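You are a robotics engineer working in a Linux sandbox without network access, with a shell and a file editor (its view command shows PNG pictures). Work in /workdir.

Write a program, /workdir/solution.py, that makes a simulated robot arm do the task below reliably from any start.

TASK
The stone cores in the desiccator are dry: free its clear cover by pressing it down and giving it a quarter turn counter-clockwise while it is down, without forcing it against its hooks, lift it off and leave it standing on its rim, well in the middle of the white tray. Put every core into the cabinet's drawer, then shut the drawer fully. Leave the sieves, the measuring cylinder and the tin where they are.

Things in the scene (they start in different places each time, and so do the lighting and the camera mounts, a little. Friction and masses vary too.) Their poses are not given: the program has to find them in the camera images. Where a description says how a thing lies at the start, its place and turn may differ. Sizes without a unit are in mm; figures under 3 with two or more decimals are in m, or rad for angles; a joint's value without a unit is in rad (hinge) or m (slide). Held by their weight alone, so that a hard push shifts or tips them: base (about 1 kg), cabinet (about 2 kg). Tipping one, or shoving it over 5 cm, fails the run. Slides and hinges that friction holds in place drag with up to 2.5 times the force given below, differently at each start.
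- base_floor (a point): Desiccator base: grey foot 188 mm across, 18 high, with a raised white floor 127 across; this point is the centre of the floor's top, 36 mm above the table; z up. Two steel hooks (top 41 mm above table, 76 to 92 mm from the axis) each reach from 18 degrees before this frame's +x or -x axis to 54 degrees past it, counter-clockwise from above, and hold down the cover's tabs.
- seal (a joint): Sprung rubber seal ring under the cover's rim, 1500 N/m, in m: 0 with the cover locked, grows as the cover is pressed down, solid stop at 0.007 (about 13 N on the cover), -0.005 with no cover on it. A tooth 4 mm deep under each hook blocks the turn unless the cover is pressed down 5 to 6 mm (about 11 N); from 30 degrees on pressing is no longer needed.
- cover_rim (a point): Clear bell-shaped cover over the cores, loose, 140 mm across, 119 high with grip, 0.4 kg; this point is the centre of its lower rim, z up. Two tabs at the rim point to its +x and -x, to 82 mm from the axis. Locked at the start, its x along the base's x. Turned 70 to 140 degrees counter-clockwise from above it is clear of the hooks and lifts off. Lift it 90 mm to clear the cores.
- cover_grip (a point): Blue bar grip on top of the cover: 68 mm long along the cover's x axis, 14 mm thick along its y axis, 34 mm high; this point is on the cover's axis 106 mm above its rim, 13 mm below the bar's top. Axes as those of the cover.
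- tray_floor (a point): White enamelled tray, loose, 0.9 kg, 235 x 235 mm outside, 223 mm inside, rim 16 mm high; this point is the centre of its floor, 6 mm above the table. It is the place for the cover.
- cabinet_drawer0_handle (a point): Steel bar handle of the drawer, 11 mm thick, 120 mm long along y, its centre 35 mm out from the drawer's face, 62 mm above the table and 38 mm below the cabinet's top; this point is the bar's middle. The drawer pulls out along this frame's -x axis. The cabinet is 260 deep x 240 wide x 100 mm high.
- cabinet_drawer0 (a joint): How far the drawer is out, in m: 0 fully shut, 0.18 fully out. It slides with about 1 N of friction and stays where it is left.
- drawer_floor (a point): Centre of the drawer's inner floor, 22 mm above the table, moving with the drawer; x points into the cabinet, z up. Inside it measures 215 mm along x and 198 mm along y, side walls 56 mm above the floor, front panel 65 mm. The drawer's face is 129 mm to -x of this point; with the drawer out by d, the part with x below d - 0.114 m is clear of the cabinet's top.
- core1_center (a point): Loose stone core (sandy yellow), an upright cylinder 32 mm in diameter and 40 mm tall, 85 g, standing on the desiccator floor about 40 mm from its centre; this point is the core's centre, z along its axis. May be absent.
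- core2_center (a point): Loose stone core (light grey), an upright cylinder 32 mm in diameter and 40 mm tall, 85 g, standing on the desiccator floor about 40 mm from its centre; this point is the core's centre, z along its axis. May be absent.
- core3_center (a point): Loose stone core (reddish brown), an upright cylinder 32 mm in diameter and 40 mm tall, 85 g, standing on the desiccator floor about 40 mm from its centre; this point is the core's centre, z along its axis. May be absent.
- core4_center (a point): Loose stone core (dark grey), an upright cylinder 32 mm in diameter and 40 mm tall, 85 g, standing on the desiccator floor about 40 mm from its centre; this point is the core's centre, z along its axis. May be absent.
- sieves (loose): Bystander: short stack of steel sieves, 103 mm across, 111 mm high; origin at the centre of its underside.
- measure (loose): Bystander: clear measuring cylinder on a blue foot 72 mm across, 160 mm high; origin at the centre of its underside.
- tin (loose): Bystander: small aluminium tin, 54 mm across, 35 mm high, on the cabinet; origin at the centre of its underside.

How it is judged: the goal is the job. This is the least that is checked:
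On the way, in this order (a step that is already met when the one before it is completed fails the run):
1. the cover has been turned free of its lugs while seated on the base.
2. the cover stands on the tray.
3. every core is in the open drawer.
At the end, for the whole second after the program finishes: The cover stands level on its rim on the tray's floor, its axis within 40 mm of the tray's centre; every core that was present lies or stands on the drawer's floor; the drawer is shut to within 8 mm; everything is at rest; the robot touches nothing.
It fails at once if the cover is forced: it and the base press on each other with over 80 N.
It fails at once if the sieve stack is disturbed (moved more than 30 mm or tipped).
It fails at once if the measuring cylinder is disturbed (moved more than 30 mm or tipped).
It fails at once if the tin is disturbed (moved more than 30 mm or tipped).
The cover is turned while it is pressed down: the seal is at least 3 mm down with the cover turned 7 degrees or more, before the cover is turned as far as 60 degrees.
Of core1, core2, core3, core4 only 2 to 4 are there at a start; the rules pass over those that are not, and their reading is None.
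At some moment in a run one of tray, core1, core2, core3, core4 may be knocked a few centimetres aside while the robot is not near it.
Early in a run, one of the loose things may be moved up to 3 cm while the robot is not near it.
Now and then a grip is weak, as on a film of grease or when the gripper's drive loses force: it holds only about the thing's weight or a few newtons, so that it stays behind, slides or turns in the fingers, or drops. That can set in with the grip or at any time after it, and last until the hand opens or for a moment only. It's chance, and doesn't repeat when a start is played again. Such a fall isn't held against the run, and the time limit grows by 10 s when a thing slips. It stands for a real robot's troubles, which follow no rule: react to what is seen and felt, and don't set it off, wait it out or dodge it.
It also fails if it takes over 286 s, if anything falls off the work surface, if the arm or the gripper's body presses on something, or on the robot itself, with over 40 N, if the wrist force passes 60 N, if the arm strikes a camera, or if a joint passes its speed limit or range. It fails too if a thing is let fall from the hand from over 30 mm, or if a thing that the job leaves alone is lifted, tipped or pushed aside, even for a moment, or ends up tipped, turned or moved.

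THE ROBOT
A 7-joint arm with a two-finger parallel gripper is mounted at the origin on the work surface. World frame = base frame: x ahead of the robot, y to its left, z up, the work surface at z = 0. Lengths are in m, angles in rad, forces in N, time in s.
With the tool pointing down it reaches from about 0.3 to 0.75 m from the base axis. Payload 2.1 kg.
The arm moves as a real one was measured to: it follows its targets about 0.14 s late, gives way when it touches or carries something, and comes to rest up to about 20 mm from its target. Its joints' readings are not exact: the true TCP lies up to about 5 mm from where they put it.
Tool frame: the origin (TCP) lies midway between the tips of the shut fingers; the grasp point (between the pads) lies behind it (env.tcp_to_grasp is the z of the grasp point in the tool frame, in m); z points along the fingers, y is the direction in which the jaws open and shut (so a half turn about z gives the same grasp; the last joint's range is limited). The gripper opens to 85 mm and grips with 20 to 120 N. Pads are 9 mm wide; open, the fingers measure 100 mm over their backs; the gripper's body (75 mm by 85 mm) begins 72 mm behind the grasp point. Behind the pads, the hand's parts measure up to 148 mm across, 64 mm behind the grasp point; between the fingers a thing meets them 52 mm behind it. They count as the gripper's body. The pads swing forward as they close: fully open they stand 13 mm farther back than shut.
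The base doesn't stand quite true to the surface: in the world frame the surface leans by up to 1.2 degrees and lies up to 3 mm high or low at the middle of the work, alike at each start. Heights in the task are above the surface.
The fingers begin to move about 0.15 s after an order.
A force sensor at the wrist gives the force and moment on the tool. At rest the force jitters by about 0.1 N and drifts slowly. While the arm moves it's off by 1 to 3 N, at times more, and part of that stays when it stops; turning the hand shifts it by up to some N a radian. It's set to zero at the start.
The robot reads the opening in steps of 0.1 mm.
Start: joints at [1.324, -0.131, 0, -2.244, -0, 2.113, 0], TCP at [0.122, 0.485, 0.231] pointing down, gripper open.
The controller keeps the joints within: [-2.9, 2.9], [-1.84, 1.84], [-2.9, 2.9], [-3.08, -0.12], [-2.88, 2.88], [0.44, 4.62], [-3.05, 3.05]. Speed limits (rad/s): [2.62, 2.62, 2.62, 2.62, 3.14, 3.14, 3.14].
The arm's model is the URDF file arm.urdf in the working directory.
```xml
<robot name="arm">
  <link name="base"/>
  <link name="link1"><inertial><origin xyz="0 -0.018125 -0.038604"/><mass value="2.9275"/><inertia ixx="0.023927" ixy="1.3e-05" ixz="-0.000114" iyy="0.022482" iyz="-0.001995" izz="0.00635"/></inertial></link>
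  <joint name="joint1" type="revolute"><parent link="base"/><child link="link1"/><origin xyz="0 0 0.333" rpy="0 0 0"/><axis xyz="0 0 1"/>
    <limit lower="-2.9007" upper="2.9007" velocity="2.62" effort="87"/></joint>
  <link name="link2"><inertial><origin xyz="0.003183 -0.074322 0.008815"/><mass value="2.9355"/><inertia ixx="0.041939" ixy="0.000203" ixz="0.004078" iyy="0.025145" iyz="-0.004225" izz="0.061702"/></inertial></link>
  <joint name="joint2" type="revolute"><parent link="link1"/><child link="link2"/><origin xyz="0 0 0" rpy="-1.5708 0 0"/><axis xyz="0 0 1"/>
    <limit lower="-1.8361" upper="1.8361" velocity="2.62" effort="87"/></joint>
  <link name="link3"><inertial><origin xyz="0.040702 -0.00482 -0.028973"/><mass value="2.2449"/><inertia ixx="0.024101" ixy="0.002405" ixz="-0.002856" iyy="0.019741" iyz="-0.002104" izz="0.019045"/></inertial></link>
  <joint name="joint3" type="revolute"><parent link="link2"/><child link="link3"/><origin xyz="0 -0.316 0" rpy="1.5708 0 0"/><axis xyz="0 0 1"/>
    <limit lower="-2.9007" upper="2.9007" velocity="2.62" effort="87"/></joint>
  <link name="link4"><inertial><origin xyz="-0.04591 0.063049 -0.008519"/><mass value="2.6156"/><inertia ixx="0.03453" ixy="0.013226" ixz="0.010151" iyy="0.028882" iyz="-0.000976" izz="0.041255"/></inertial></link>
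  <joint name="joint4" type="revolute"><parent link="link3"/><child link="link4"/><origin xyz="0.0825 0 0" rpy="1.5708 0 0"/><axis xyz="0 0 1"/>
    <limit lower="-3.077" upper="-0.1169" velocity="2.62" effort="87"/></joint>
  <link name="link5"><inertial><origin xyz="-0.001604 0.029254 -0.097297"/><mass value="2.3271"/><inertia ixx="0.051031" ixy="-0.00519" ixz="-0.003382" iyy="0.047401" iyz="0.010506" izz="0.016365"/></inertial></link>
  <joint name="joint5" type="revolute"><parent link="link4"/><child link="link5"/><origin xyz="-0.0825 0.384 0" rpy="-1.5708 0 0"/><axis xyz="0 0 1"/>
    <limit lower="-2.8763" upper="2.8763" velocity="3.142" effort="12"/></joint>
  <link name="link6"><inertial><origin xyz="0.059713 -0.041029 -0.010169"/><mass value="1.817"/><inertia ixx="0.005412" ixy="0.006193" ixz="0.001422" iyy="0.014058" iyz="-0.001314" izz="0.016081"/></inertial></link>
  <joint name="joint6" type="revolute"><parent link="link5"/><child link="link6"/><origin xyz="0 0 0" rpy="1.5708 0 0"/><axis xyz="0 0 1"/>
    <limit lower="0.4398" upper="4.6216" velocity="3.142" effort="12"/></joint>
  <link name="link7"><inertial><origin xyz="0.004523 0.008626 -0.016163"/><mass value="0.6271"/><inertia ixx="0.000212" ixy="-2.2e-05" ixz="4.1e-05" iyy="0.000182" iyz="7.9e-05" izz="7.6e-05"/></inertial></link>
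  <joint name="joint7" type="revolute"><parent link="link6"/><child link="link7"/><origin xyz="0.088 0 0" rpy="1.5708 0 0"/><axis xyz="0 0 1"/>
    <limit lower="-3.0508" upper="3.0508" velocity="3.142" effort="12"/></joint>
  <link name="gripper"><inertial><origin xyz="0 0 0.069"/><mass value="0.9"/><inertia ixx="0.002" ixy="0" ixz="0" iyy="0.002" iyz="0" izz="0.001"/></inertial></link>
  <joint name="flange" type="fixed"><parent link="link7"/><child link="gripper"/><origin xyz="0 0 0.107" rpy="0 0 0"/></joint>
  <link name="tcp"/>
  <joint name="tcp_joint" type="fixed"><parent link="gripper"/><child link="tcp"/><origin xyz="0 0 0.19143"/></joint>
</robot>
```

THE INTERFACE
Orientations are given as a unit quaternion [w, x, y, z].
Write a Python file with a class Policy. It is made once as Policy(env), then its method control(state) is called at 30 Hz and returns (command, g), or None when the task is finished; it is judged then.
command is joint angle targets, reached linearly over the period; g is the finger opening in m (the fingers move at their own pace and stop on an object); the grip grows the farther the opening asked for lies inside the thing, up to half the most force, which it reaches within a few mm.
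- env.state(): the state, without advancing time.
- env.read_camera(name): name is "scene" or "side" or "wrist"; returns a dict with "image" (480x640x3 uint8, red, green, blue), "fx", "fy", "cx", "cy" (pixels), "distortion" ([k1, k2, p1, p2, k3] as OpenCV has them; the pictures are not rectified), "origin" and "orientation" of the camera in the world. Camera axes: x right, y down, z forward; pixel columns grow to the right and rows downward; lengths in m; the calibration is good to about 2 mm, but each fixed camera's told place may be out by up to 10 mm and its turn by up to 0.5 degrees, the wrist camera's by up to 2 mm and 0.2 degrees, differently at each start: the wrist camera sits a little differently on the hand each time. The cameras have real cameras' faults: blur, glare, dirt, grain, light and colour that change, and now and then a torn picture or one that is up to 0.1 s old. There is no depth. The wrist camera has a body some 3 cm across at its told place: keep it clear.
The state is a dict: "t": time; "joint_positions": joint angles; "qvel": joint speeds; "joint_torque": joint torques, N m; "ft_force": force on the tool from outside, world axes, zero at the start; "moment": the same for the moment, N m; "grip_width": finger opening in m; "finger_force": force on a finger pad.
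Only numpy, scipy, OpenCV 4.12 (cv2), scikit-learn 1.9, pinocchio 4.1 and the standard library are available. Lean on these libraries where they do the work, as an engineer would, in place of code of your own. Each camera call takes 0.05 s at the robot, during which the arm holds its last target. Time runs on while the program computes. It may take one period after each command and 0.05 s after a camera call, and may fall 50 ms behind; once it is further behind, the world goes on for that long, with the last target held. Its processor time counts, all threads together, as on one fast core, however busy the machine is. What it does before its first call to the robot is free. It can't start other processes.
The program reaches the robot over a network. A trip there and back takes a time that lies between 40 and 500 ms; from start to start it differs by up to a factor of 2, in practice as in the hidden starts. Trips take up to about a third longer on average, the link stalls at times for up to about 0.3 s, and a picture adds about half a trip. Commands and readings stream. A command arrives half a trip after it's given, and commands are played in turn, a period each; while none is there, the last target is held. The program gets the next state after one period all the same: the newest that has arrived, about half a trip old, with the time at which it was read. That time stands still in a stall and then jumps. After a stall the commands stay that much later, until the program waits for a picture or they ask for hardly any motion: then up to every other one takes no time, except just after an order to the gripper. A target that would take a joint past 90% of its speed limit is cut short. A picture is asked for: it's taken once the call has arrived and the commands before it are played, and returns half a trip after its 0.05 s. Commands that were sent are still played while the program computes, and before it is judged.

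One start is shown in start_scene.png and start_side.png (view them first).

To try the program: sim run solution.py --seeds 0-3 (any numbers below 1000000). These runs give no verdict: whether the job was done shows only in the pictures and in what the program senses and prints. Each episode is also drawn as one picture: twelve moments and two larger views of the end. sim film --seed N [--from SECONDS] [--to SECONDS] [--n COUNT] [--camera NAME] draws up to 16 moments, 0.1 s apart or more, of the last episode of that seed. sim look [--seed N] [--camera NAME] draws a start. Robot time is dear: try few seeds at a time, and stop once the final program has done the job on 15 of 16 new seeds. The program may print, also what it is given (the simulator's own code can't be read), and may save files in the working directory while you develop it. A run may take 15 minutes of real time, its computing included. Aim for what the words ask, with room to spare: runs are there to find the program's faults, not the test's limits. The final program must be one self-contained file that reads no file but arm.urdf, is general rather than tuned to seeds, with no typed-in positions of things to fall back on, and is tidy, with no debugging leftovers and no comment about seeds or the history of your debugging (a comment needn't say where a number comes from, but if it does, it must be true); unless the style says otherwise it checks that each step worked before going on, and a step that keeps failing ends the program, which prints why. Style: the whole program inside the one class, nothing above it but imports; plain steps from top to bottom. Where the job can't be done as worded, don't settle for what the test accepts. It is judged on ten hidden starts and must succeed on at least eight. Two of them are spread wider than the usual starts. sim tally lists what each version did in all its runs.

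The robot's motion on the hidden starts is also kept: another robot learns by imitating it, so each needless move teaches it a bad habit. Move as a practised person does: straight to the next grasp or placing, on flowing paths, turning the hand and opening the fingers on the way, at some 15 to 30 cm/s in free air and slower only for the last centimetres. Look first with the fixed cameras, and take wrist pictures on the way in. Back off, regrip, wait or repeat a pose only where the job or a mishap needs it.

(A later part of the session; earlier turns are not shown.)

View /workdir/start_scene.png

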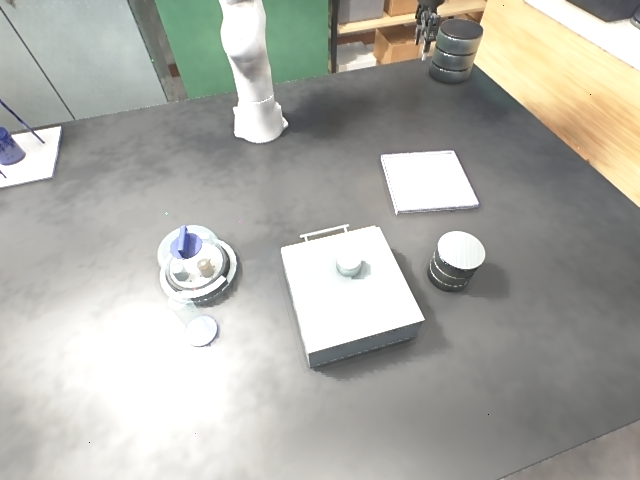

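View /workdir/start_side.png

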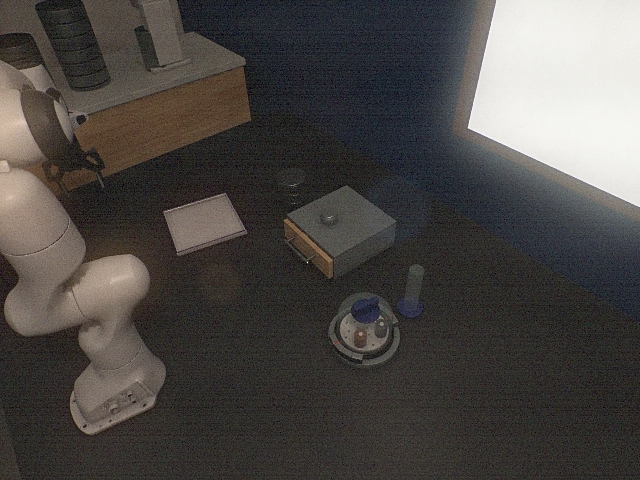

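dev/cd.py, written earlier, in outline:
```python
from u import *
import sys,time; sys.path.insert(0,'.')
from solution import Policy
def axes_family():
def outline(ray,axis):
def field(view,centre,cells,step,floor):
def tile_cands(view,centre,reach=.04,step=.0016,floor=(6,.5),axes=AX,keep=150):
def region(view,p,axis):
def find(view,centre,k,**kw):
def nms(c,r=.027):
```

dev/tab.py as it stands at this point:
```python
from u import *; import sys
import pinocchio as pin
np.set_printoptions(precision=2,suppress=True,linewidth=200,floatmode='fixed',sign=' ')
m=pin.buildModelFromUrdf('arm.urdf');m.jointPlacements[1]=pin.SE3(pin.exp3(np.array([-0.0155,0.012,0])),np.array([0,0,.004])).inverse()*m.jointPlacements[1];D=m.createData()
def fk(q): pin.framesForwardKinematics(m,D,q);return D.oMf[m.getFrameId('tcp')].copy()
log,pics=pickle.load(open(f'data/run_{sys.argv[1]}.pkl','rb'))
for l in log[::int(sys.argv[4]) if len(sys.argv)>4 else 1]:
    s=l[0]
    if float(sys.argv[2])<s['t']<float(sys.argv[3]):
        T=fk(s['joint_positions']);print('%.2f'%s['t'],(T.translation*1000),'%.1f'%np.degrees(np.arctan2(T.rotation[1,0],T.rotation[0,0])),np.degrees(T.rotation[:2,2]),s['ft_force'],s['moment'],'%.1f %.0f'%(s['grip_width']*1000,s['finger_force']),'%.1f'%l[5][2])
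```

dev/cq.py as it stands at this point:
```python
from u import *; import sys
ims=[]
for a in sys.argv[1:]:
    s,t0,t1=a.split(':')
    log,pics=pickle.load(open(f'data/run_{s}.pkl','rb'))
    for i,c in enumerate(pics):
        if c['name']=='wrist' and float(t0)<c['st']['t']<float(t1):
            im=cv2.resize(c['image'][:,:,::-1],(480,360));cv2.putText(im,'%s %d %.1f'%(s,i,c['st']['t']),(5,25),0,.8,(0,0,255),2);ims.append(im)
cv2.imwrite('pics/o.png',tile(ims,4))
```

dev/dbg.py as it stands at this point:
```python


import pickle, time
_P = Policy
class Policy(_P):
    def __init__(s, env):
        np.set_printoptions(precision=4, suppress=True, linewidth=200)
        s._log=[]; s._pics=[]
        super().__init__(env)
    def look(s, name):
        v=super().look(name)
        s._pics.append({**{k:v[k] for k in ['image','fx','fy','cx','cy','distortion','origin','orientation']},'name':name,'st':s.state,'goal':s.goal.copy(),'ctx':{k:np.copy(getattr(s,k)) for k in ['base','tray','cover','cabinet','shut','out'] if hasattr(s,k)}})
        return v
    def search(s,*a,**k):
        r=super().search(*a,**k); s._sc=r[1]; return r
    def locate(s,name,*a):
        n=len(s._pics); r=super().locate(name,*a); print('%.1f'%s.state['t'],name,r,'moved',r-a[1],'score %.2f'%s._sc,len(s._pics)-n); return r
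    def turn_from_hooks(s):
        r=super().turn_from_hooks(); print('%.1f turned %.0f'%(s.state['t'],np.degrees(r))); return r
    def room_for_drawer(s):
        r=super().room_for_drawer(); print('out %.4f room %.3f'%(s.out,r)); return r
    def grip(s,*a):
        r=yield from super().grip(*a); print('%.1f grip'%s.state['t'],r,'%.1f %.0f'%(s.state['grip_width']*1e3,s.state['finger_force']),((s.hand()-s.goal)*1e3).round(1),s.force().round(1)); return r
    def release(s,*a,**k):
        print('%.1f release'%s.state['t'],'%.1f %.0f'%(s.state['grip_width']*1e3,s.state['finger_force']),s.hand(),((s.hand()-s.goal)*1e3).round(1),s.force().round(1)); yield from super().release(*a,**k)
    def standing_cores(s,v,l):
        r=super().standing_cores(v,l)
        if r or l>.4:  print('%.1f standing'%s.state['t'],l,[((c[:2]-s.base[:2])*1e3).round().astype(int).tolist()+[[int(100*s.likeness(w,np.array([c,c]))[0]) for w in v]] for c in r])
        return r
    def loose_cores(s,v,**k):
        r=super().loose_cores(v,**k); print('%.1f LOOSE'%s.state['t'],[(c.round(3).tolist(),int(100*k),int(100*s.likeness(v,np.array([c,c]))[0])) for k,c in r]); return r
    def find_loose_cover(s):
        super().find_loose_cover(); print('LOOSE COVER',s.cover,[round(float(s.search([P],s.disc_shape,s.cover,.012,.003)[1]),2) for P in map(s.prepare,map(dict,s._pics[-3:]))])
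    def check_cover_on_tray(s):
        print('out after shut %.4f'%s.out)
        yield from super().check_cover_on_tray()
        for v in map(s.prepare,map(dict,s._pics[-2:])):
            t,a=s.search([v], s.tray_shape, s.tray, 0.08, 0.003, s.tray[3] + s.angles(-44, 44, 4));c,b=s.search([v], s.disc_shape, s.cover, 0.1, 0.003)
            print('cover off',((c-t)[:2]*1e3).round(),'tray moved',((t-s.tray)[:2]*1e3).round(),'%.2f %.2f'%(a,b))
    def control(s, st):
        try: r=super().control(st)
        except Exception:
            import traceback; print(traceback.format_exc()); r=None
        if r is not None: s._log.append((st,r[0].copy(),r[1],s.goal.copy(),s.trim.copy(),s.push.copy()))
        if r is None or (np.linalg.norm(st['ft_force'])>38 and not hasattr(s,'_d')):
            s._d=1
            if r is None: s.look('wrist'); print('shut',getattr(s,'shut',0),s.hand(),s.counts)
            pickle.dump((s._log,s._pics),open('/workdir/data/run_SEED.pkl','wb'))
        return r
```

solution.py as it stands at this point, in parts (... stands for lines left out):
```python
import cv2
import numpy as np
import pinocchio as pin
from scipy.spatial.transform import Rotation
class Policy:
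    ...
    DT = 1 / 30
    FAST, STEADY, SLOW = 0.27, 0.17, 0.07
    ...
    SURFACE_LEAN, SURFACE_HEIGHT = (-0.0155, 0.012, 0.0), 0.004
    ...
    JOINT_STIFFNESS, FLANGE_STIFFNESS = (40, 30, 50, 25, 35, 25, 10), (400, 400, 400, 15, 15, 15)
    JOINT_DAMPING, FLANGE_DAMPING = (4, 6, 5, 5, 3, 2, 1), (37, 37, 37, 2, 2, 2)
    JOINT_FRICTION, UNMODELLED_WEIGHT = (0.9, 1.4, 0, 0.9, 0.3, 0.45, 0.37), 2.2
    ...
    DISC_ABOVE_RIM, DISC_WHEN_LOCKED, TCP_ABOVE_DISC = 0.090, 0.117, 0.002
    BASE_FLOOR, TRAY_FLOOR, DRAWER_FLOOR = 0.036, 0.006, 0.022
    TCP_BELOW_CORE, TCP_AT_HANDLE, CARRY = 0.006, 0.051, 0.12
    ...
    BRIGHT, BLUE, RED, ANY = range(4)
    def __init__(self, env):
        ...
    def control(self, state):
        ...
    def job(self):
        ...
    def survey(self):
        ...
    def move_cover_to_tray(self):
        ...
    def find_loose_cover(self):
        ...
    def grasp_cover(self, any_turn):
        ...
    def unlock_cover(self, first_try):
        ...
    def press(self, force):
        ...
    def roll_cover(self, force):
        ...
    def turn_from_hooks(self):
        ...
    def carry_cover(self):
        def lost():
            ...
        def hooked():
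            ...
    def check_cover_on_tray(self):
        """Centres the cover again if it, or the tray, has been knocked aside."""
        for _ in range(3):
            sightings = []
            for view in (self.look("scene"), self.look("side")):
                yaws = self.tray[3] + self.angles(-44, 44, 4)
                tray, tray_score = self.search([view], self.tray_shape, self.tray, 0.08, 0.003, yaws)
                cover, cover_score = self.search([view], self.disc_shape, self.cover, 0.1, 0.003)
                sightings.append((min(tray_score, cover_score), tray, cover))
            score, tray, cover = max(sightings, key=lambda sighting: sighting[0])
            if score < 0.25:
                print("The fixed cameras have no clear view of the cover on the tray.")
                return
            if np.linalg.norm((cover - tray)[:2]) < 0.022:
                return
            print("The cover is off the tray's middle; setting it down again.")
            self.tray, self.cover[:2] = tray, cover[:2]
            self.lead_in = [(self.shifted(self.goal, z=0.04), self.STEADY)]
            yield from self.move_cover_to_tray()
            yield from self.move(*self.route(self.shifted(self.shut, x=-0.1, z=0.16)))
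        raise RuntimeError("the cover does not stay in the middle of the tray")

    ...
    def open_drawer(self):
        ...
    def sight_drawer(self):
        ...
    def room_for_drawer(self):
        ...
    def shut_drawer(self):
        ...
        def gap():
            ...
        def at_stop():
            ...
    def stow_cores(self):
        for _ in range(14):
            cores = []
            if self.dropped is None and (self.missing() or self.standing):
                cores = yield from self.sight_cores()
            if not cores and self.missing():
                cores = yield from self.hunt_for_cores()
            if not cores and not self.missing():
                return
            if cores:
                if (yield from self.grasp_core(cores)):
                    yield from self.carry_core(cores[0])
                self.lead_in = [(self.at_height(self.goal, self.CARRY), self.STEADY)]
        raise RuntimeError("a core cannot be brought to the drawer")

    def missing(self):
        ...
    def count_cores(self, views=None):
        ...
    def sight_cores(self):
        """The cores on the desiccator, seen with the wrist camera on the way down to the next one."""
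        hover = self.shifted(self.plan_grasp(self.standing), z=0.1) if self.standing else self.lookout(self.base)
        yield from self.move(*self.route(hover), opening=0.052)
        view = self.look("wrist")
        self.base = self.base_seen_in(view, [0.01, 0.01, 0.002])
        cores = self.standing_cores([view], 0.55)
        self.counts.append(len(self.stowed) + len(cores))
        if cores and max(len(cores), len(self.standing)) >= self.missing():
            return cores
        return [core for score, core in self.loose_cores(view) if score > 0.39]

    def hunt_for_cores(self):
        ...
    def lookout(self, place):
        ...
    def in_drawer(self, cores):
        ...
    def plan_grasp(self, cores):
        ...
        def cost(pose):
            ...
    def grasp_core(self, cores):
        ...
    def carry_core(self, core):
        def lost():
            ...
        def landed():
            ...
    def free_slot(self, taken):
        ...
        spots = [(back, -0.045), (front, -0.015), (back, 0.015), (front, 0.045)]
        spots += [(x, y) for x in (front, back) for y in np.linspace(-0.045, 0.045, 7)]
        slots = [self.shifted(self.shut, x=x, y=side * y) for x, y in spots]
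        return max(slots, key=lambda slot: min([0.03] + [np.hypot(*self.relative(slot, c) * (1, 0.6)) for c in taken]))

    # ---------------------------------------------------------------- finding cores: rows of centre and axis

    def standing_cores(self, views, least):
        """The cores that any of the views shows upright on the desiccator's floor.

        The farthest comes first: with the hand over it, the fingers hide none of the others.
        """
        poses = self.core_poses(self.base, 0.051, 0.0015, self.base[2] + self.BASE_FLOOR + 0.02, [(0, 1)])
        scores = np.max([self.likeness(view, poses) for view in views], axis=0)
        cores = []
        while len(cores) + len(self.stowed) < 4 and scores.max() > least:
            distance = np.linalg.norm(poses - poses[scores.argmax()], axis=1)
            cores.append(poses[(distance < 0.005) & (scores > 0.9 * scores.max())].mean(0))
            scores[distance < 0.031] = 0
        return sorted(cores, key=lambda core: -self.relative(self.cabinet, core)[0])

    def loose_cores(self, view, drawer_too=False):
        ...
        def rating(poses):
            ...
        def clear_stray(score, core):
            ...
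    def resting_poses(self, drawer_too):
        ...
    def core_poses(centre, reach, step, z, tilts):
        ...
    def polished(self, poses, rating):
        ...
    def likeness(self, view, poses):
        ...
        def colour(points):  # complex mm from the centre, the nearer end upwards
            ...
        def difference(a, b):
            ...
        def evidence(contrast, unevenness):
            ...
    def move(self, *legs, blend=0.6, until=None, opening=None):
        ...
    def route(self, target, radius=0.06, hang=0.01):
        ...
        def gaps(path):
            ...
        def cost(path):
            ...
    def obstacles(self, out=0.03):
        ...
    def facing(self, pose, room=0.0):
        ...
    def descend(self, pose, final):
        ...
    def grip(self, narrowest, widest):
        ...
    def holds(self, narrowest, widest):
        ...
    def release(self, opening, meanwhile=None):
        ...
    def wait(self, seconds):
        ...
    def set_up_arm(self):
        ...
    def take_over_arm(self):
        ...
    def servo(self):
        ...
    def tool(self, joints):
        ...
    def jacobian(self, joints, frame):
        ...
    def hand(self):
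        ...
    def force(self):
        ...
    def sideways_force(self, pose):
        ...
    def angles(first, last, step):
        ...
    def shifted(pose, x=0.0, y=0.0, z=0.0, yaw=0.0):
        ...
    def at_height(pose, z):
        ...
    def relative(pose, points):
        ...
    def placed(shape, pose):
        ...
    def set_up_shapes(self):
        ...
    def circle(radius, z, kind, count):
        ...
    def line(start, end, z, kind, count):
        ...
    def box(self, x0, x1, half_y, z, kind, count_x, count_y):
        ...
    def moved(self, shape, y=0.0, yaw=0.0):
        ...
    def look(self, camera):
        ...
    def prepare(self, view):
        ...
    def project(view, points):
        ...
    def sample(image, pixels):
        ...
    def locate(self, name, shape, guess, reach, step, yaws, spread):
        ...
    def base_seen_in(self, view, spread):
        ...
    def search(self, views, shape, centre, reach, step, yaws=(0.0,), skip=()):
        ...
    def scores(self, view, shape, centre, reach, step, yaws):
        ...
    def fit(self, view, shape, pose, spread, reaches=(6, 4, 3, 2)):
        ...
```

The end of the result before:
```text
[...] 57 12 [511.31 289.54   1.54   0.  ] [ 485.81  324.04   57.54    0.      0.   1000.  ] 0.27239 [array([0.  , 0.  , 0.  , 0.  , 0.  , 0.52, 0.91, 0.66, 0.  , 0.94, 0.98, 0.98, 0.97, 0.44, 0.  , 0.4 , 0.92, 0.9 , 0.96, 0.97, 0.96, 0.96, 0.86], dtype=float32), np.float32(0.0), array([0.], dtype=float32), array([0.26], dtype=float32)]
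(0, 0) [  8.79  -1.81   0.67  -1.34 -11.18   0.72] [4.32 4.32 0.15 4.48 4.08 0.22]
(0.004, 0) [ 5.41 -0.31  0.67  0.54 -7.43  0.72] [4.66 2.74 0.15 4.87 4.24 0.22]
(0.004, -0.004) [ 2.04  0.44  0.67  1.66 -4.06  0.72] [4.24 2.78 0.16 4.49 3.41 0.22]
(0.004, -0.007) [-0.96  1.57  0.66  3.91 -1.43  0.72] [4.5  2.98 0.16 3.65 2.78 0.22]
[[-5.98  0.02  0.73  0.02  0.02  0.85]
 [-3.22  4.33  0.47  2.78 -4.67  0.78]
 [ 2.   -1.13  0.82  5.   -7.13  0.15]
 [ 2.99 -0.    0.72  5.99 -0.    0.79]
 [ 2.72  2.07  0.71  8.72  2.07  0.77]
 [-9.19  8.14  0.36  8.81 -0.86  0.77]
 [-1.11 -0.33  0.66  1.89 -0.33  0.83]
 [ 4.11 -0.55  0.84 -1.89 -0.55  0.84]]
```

```bash
cd /workdir && cat > dev/cj.py <<'E'
exec(open('dev/ci.py').read().split("for s,i in")[0])
from cd import outline
ims=[]
for s,i in((57,14),(57,11),(51,20),(51,17)):
    log,pics=pickle.load(open(f'data/r2/run_{s}.pkl','rb'));v=P.prepare(pics[i]);P.base=v['ctx']['base'];b=P.base_seen_in(v,[.01,.01,.002])
    H=P.core_poses(b,.051,.0015,b[2]+.056,[(0,1)]);H=H[(H[:,1]>b[1]+.01)&(H[:,0]<b[0])];sc=P.likeness(v,H);h=H[sc.argmax()]
    u=P.project(v,h[:3]).round();im=cv2.resize(cv2.getRectSubPix(v['image'][:,:,::-1].copy(),(101,101),tuple(u)),(505,505),interpolation=cv2.INTER_NEAREST)
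    ray=v['eye']-h[:3];ray/=np.linalg.norm(ray)
    for q in P.project(v,h[:3]+outline(ray,h[3:])[0]): cv2.circle(im,tuple(((q-u)*5+252).astype(int)),2,(0,0,255),-1)
    ims.append(im)
cv2.imwrite('pics/o.png',tile(ims,4))
E
python dev/cj.py
```

View /workdir/pics/o.png

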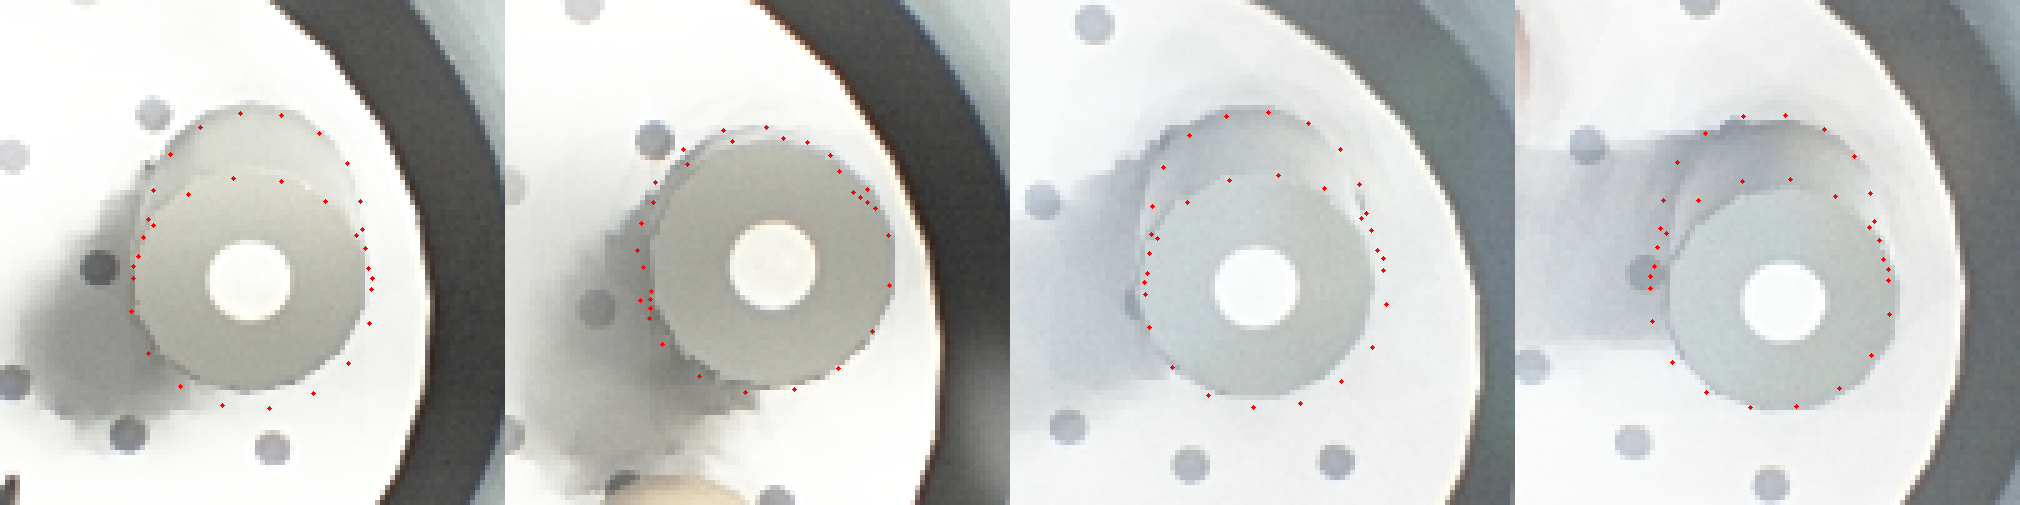

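```bash
cd /workdir && python - <<'E'
s=open('solution.py').read()
def rep(a,b):
    global s
    assert s.count(a)==1,(a,s.count(a)); s=s.replace(a,b)
rep("def standing_cores(self, views, least):","def standing_cores(self, views, least, expected=()):")
rep('''shows upright on the desiccator's floor.
''','''shows upright on the desiccator's floor, more readily where expected.
''')
rep('''        cores = []
        while len(cores) + len(self.stowed) < 4''','''        for core in expected:
            scores[np.linalg.norm((poses - core)[:, :2], axis=1) < 0.007] *= 1.7
        cores = []
        while len(cores) + len(self.stowed) < 4''')
rep("self.standing_cores([view], 0.55)","self.standing_cores([view], 0.55, expected=self.standing)")
rep('''                tray, tray_score = self.search([view], self.tray_shape, self.tray, 0.08, 0.003, yaws)
                cover, cover_score = self.search([view], self.disc_shape, self.cover, 0.1, 0.003)
''','''                tray, tray_score = self.search([view], self.tray_shape, rim, 0.08, 0.003, yaws)
                cover, cover_score = self.search([view], self.disc_shape, disc, 0.1, 0.003)
''')
rep('''            sightings = []
''','''            # Seen from the side, the tray's outline is the top of its rim and the disc's is its lower edge.
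            rim, disc, sightings = self.at_height(self.tray, 0.004), self.at_height(self.cover, 0.091), []
''')
rep("            self.tray, self.cover[:2] = tray, cover[:2]\n","            self.tray[:2], self.cover[:2] = tray[:2], cover[:2]\n")
rep("            # Seen from the side, the tray's outline is the top of its rim and the disc's is its lower edge.\n","            # At these heights the outlines match best from the fixed cameras' slanting view.\n")
open('solution.py','w').write(s)
d=open('dev/dbg.py').read()
d=d.replace("def standing_cores(s,v,l):\n        r=super().standing_cores(v,l)","def standing_cores(s,v,l,**k):\n        r=super().standing_cores(v,l,**k)")
open('dev/dbg.py','w').write(d)
E
awk 'length>120{print FNR": "$0}' solution.py; python dev/show.py 54; python dev/tab.py 56 3.8 8.2 3
```

View /workdir/pics/p.png

```text
651:         discs = [(self.sieves, 0.052, 0.111), (self.measure, 0.025, 0.16), (self.shifted(self.cabinet, x=0.13), 0.1, 0.135)]
659:         """The same grasp, half turns apart, that is nearest to the hand's yaw and leaves the last joint room to turn."""
814:         self.base_shape = np.r_[self.circle(0.093, 0.018, self.ANY, 32), self.circle(0.063, self.BASE_FLOOR, self.BRIGHT, 32)]
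899:         """The best pose on a grid around centre, outside the (pose, radius) discs to skip, and its score from 0 to 1."""
916:         x, y = np.meshgrid(*(centre[i] + step * np.arange(-n, n + 1) for i, n in enumerate(cells + border)), indexing="ij")
3.83 [ 538.67  325.74  117.65] 15.4 [-0.11  0.40] [-1.21 -0.29 -0.00] [ 0.06 -0.00  0.03] 45.0 0 0.0
3.92 [ 538.89  325.54  117.65] 15.4 [-0.09  0.40] [-1.48 -0.05  0.19] [ 0.07  0.02  0.02] 45.0 0 0.0
4.03 [ 539.21  325.01  117.64] 15.3 [-0.08  0.39] [-1.61 -0.31  0.00] [ 0.06 -0.00  0.01] 45.0 0 0.0
4.12 [ 539.61  324.29  117.62] 15.2 [-0.07  0.36] [-1.51 -0.27  0.16] [ 0.07 -0.00  0.03] 35.4 0 0.0
4.22 [ 539.83  323.83  117.56] 15.2 [-0.07  0.34] [-1.38 -0.28 -0.10] [ 0.05  0.02  0.03] 20.4 0 0.0
4.33 [ 540.26  323.00  117.51] 15.2 [-0.03  0.26] [-3.43  0.68  3.02] [ 0.08  0.56  0.03] 11.7 61 0.0
4.42 [ 540.23  323.08  117.52] 15.2 [-0.03  0.26] [-2.93 -0.25  3.11] [-0.11  0.49  0.02] 11.7 61 -3.1
4.53 [ 540.23  322.98  116.71] 15.2 [-0.08  0.23] [-2.81  0.68  3.82] [ 0.05  0.30  0.04] 12.1 51 -6.3
4.62 [ 539.76  322.75  114.75] 15.2 [-0.21  0.16] [-1.77  1.46  1.42] [ 0.51  0.09  0.03] 13.5 12 -9.4
4.72 [ 539.09  322.50  108.67] 15.2 [-0.44  0.02] [-1.87  1.20  5.94] [ 0.40  0.19  0.03] 13.8 12 -12.5
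4.83 [ 539.02  322.48  105.10] 15.2 [-0.53 -0.03] [-2.09  1.32 11.14] [ 0.35  0.33  0.01] 13.9 11 -12.5
4.92 [ 539.78  322.18  105.39] 15.4 [-0.48  0.05] [-3.33  4.48 10.27] [ 1.35  0.67  0.01] 13.9 10 -12.5
5.03 [ 540.30  323.09  105.82] 16.8 [-1.22 -0.08] [-2.42 -0.64  9.94] [ 0.01  0.13 -0.02] 13.9 10 -12.5
5.12 [ 540.91  323.40  107.20] 18.8 [-1.96 -1.76] [ 1.02 -2.69  7.30] [-0.49  0.09  0.01] 14.3 10 -12.5
5.22 [ 542.45  323.03  109.06] 20.6 [-0.55 -2.73] [-0.15 -0.61  8.02] [-0.00 -0.00 -0.02] 15.0 10 -12.5
5.33 [ 542.67  322.53  105.95] 23.3 [ 1.81 -1.21] [-2.80  5.39 10.28] [ 1.72  0.29 -0.01] 15.3 11 -12.5
5.42 [ 541.28  322.74  104.22] 26.0 [ 2.47  1.17] [-2.16  5.34 11.94] [ 1.53  0.10  0.03] 15.5 11 -12.5
5.53 [ 540.27  322.93  104.03] 28.8 [ 0.99  2.60] [-3.51  3.59 12.34] [ 1.32  0.35 -0.01] 16.9 11 -12.5
5.62 [ 540.01  323.83  106.31] 31.5 [-1.39  1.77] [-1.68 -2.09  9.59] [-0.55 -0.03 -0.03] 17.2 10 -12.5
5.72 [ 541.30  323.56  106.89] 33.6 [-2.74 -0.36] [-1.02 -0.58  8.53] [-0.23  0.08 -0.03] 17.2 8 -12.5
5.83 [ 543.10  323.68  106.81] 35.8 [-1.71 -2.29] [ 0.41 -1.90  9.81] [-0.41  0.05 -0.04] 17.8 11 -12.5
5.92 [ 543.47  323.36  105.65] 37.6 [ 0.49 -2.21] [  0.46   0.73  10.89] [ 0.15 -0.19 -0.05] 18.6 11 -12.5
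6.03 [ 543.27  323.11  104.87] 40.2 [ 2.53 -0.26] [-2.15  4.28 12.75] [ 1.34  0.12 -0.02] 19.0 11 -12.5
6.12 [ 540.77  322.86  104.15] 42.9 [ 2.20  1.96] [-3.62  4.02 12.51] [ 1.45  0.36 -0.03] 20.2 10 -12.5
6.22 [ 540.14  323.10  103.90] 45.7 [ 0.29  2.64] [-1.81  4.33 12.21] [ 1.07  0.41 -0.06] 21.7 11 -12.5
6.33 [ 540.54  323.76  105.70] 48.2 [-2.00  1.20] [ 0.23 -1.35 10.97] [-0.36  0.05 -0.07] 22.2 10 -12.5
6.42 [ 542.12  323.81  106.36] 50.3 [-2.60 -1.05] [-1.60 -2.45  9.03] [-0.39  0.52 -0.44] 19.7 50 -12.5
6.53 [ 542.26  325.14  106.70] 52.0 [-1.27 -2.21] [  0.19   1.17  11.99] [ 0.40  0.85 -0.26] 18.5 44 -12.5
6.62 [ 540.66  325.42  105.70] 53.7 [ 0.75 -1.35] [ 2.16  3.52  9.93] [ 1.46  0.58 -0.57] 18.5 52 -12.5
6.72 [ 539.79  324.41  105.19] 56.1 [ 2.10  0.69] [  0.05   4.56  15.83] [ 1.21  0.67 -0.38] 17.6 52 -12.5
6.83 [ 539.57  322.70  104.80] 58.9 [ 1.26  2.47] [-0.12  3.83 12.16] [ 0.75  0.12 -0.36] 16.3 52 -12.5
6.92 [ 540.78  320.73  105.16] 61.7 [-0.44  2.19] [-1.68 -0.57 12.81] [-0.14 -0.17 -0.26] 16.2 50 -12.5
7.03 [ 542.55  320.30  105.61] 64.2 [-2.31  0.30] [-2.80 -2.84 12.98] [-0.60 -0.04 -0.35] 16.2 53 -12.5
7.12 [ 544.04  320.31  105.89] 66.5 [-1.94 -1.89] [-0.23 -2.68 10.71] [-0.73 -0.68 -0.27] 15.7 53 -12.5
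7.22 [ 544.79  321.37  106.40] 68.3 [-0.06 -2.31] [  1.24   2.04  12.14] [ 0.13  0.42 -0.10] 14.9 52 -12.5
7.33 [ 543.59  321.11  104.53] 70.1 [ 1.20 -0.64] [  1.86   3.52  20.11] [ 0.86  0.36 -0.40] 14.9 67 -12.5
7.42 [ 543.41  321.69  105.03] 71.0 [ 0.71  0.32] [  1.02   2.66  11.43] [ 0.72  0.35 -0.26] 14.9 58 -11.5
7.42 [ 543.41  321.69  105.03] 71.0 [ 0.71  0.32] [  1.02   2.66  11.43] [ 0.72  0.35 -0.26] 14.9 58 -8.3
7.42 [ 543.41  321.69  105.03] 71.0 [ 0.71  0.32] [  1.02   2.66  11.43] [ 0.72  0.35 -0.26] 14.9 58 -5.2
7.72 [ 543.40  322.27  104.40] 71.2 [ 0.07  0.00] [  2.25   2.30  12.80] [ 0.39 -0.24 -0.19] 14.9 53 -2.1
7.83 [ 543.76  322.40  105.72] 71.2 [ 0.04 -0.02] [-0.41  1.64 11.02] [ 0.14  0.37 -0.20] 14.9 53 -0.0
7.92 [ 543.75  322.41  107.43] 71.2 [-0.02 -0.06] [ 1.60  3.32  2.45] [ 0.61 -0.08 -0.18] 14.7 51 -0.0
8.03 [ 543.80  322.46  107.49] 71.2 [-0.01 -0.05] [ 1.63  3.41  0.47] [ 0.69 -0.03 -0.16] 14.7 51 -0.0
8.12 [ 543.95  322.52  107.68] 71.2 [ 0.00 -0.04] [ 1.21  2.98 -3.14] [ 0.61  0.04 -0.16] 14.7 50 -0.0
```

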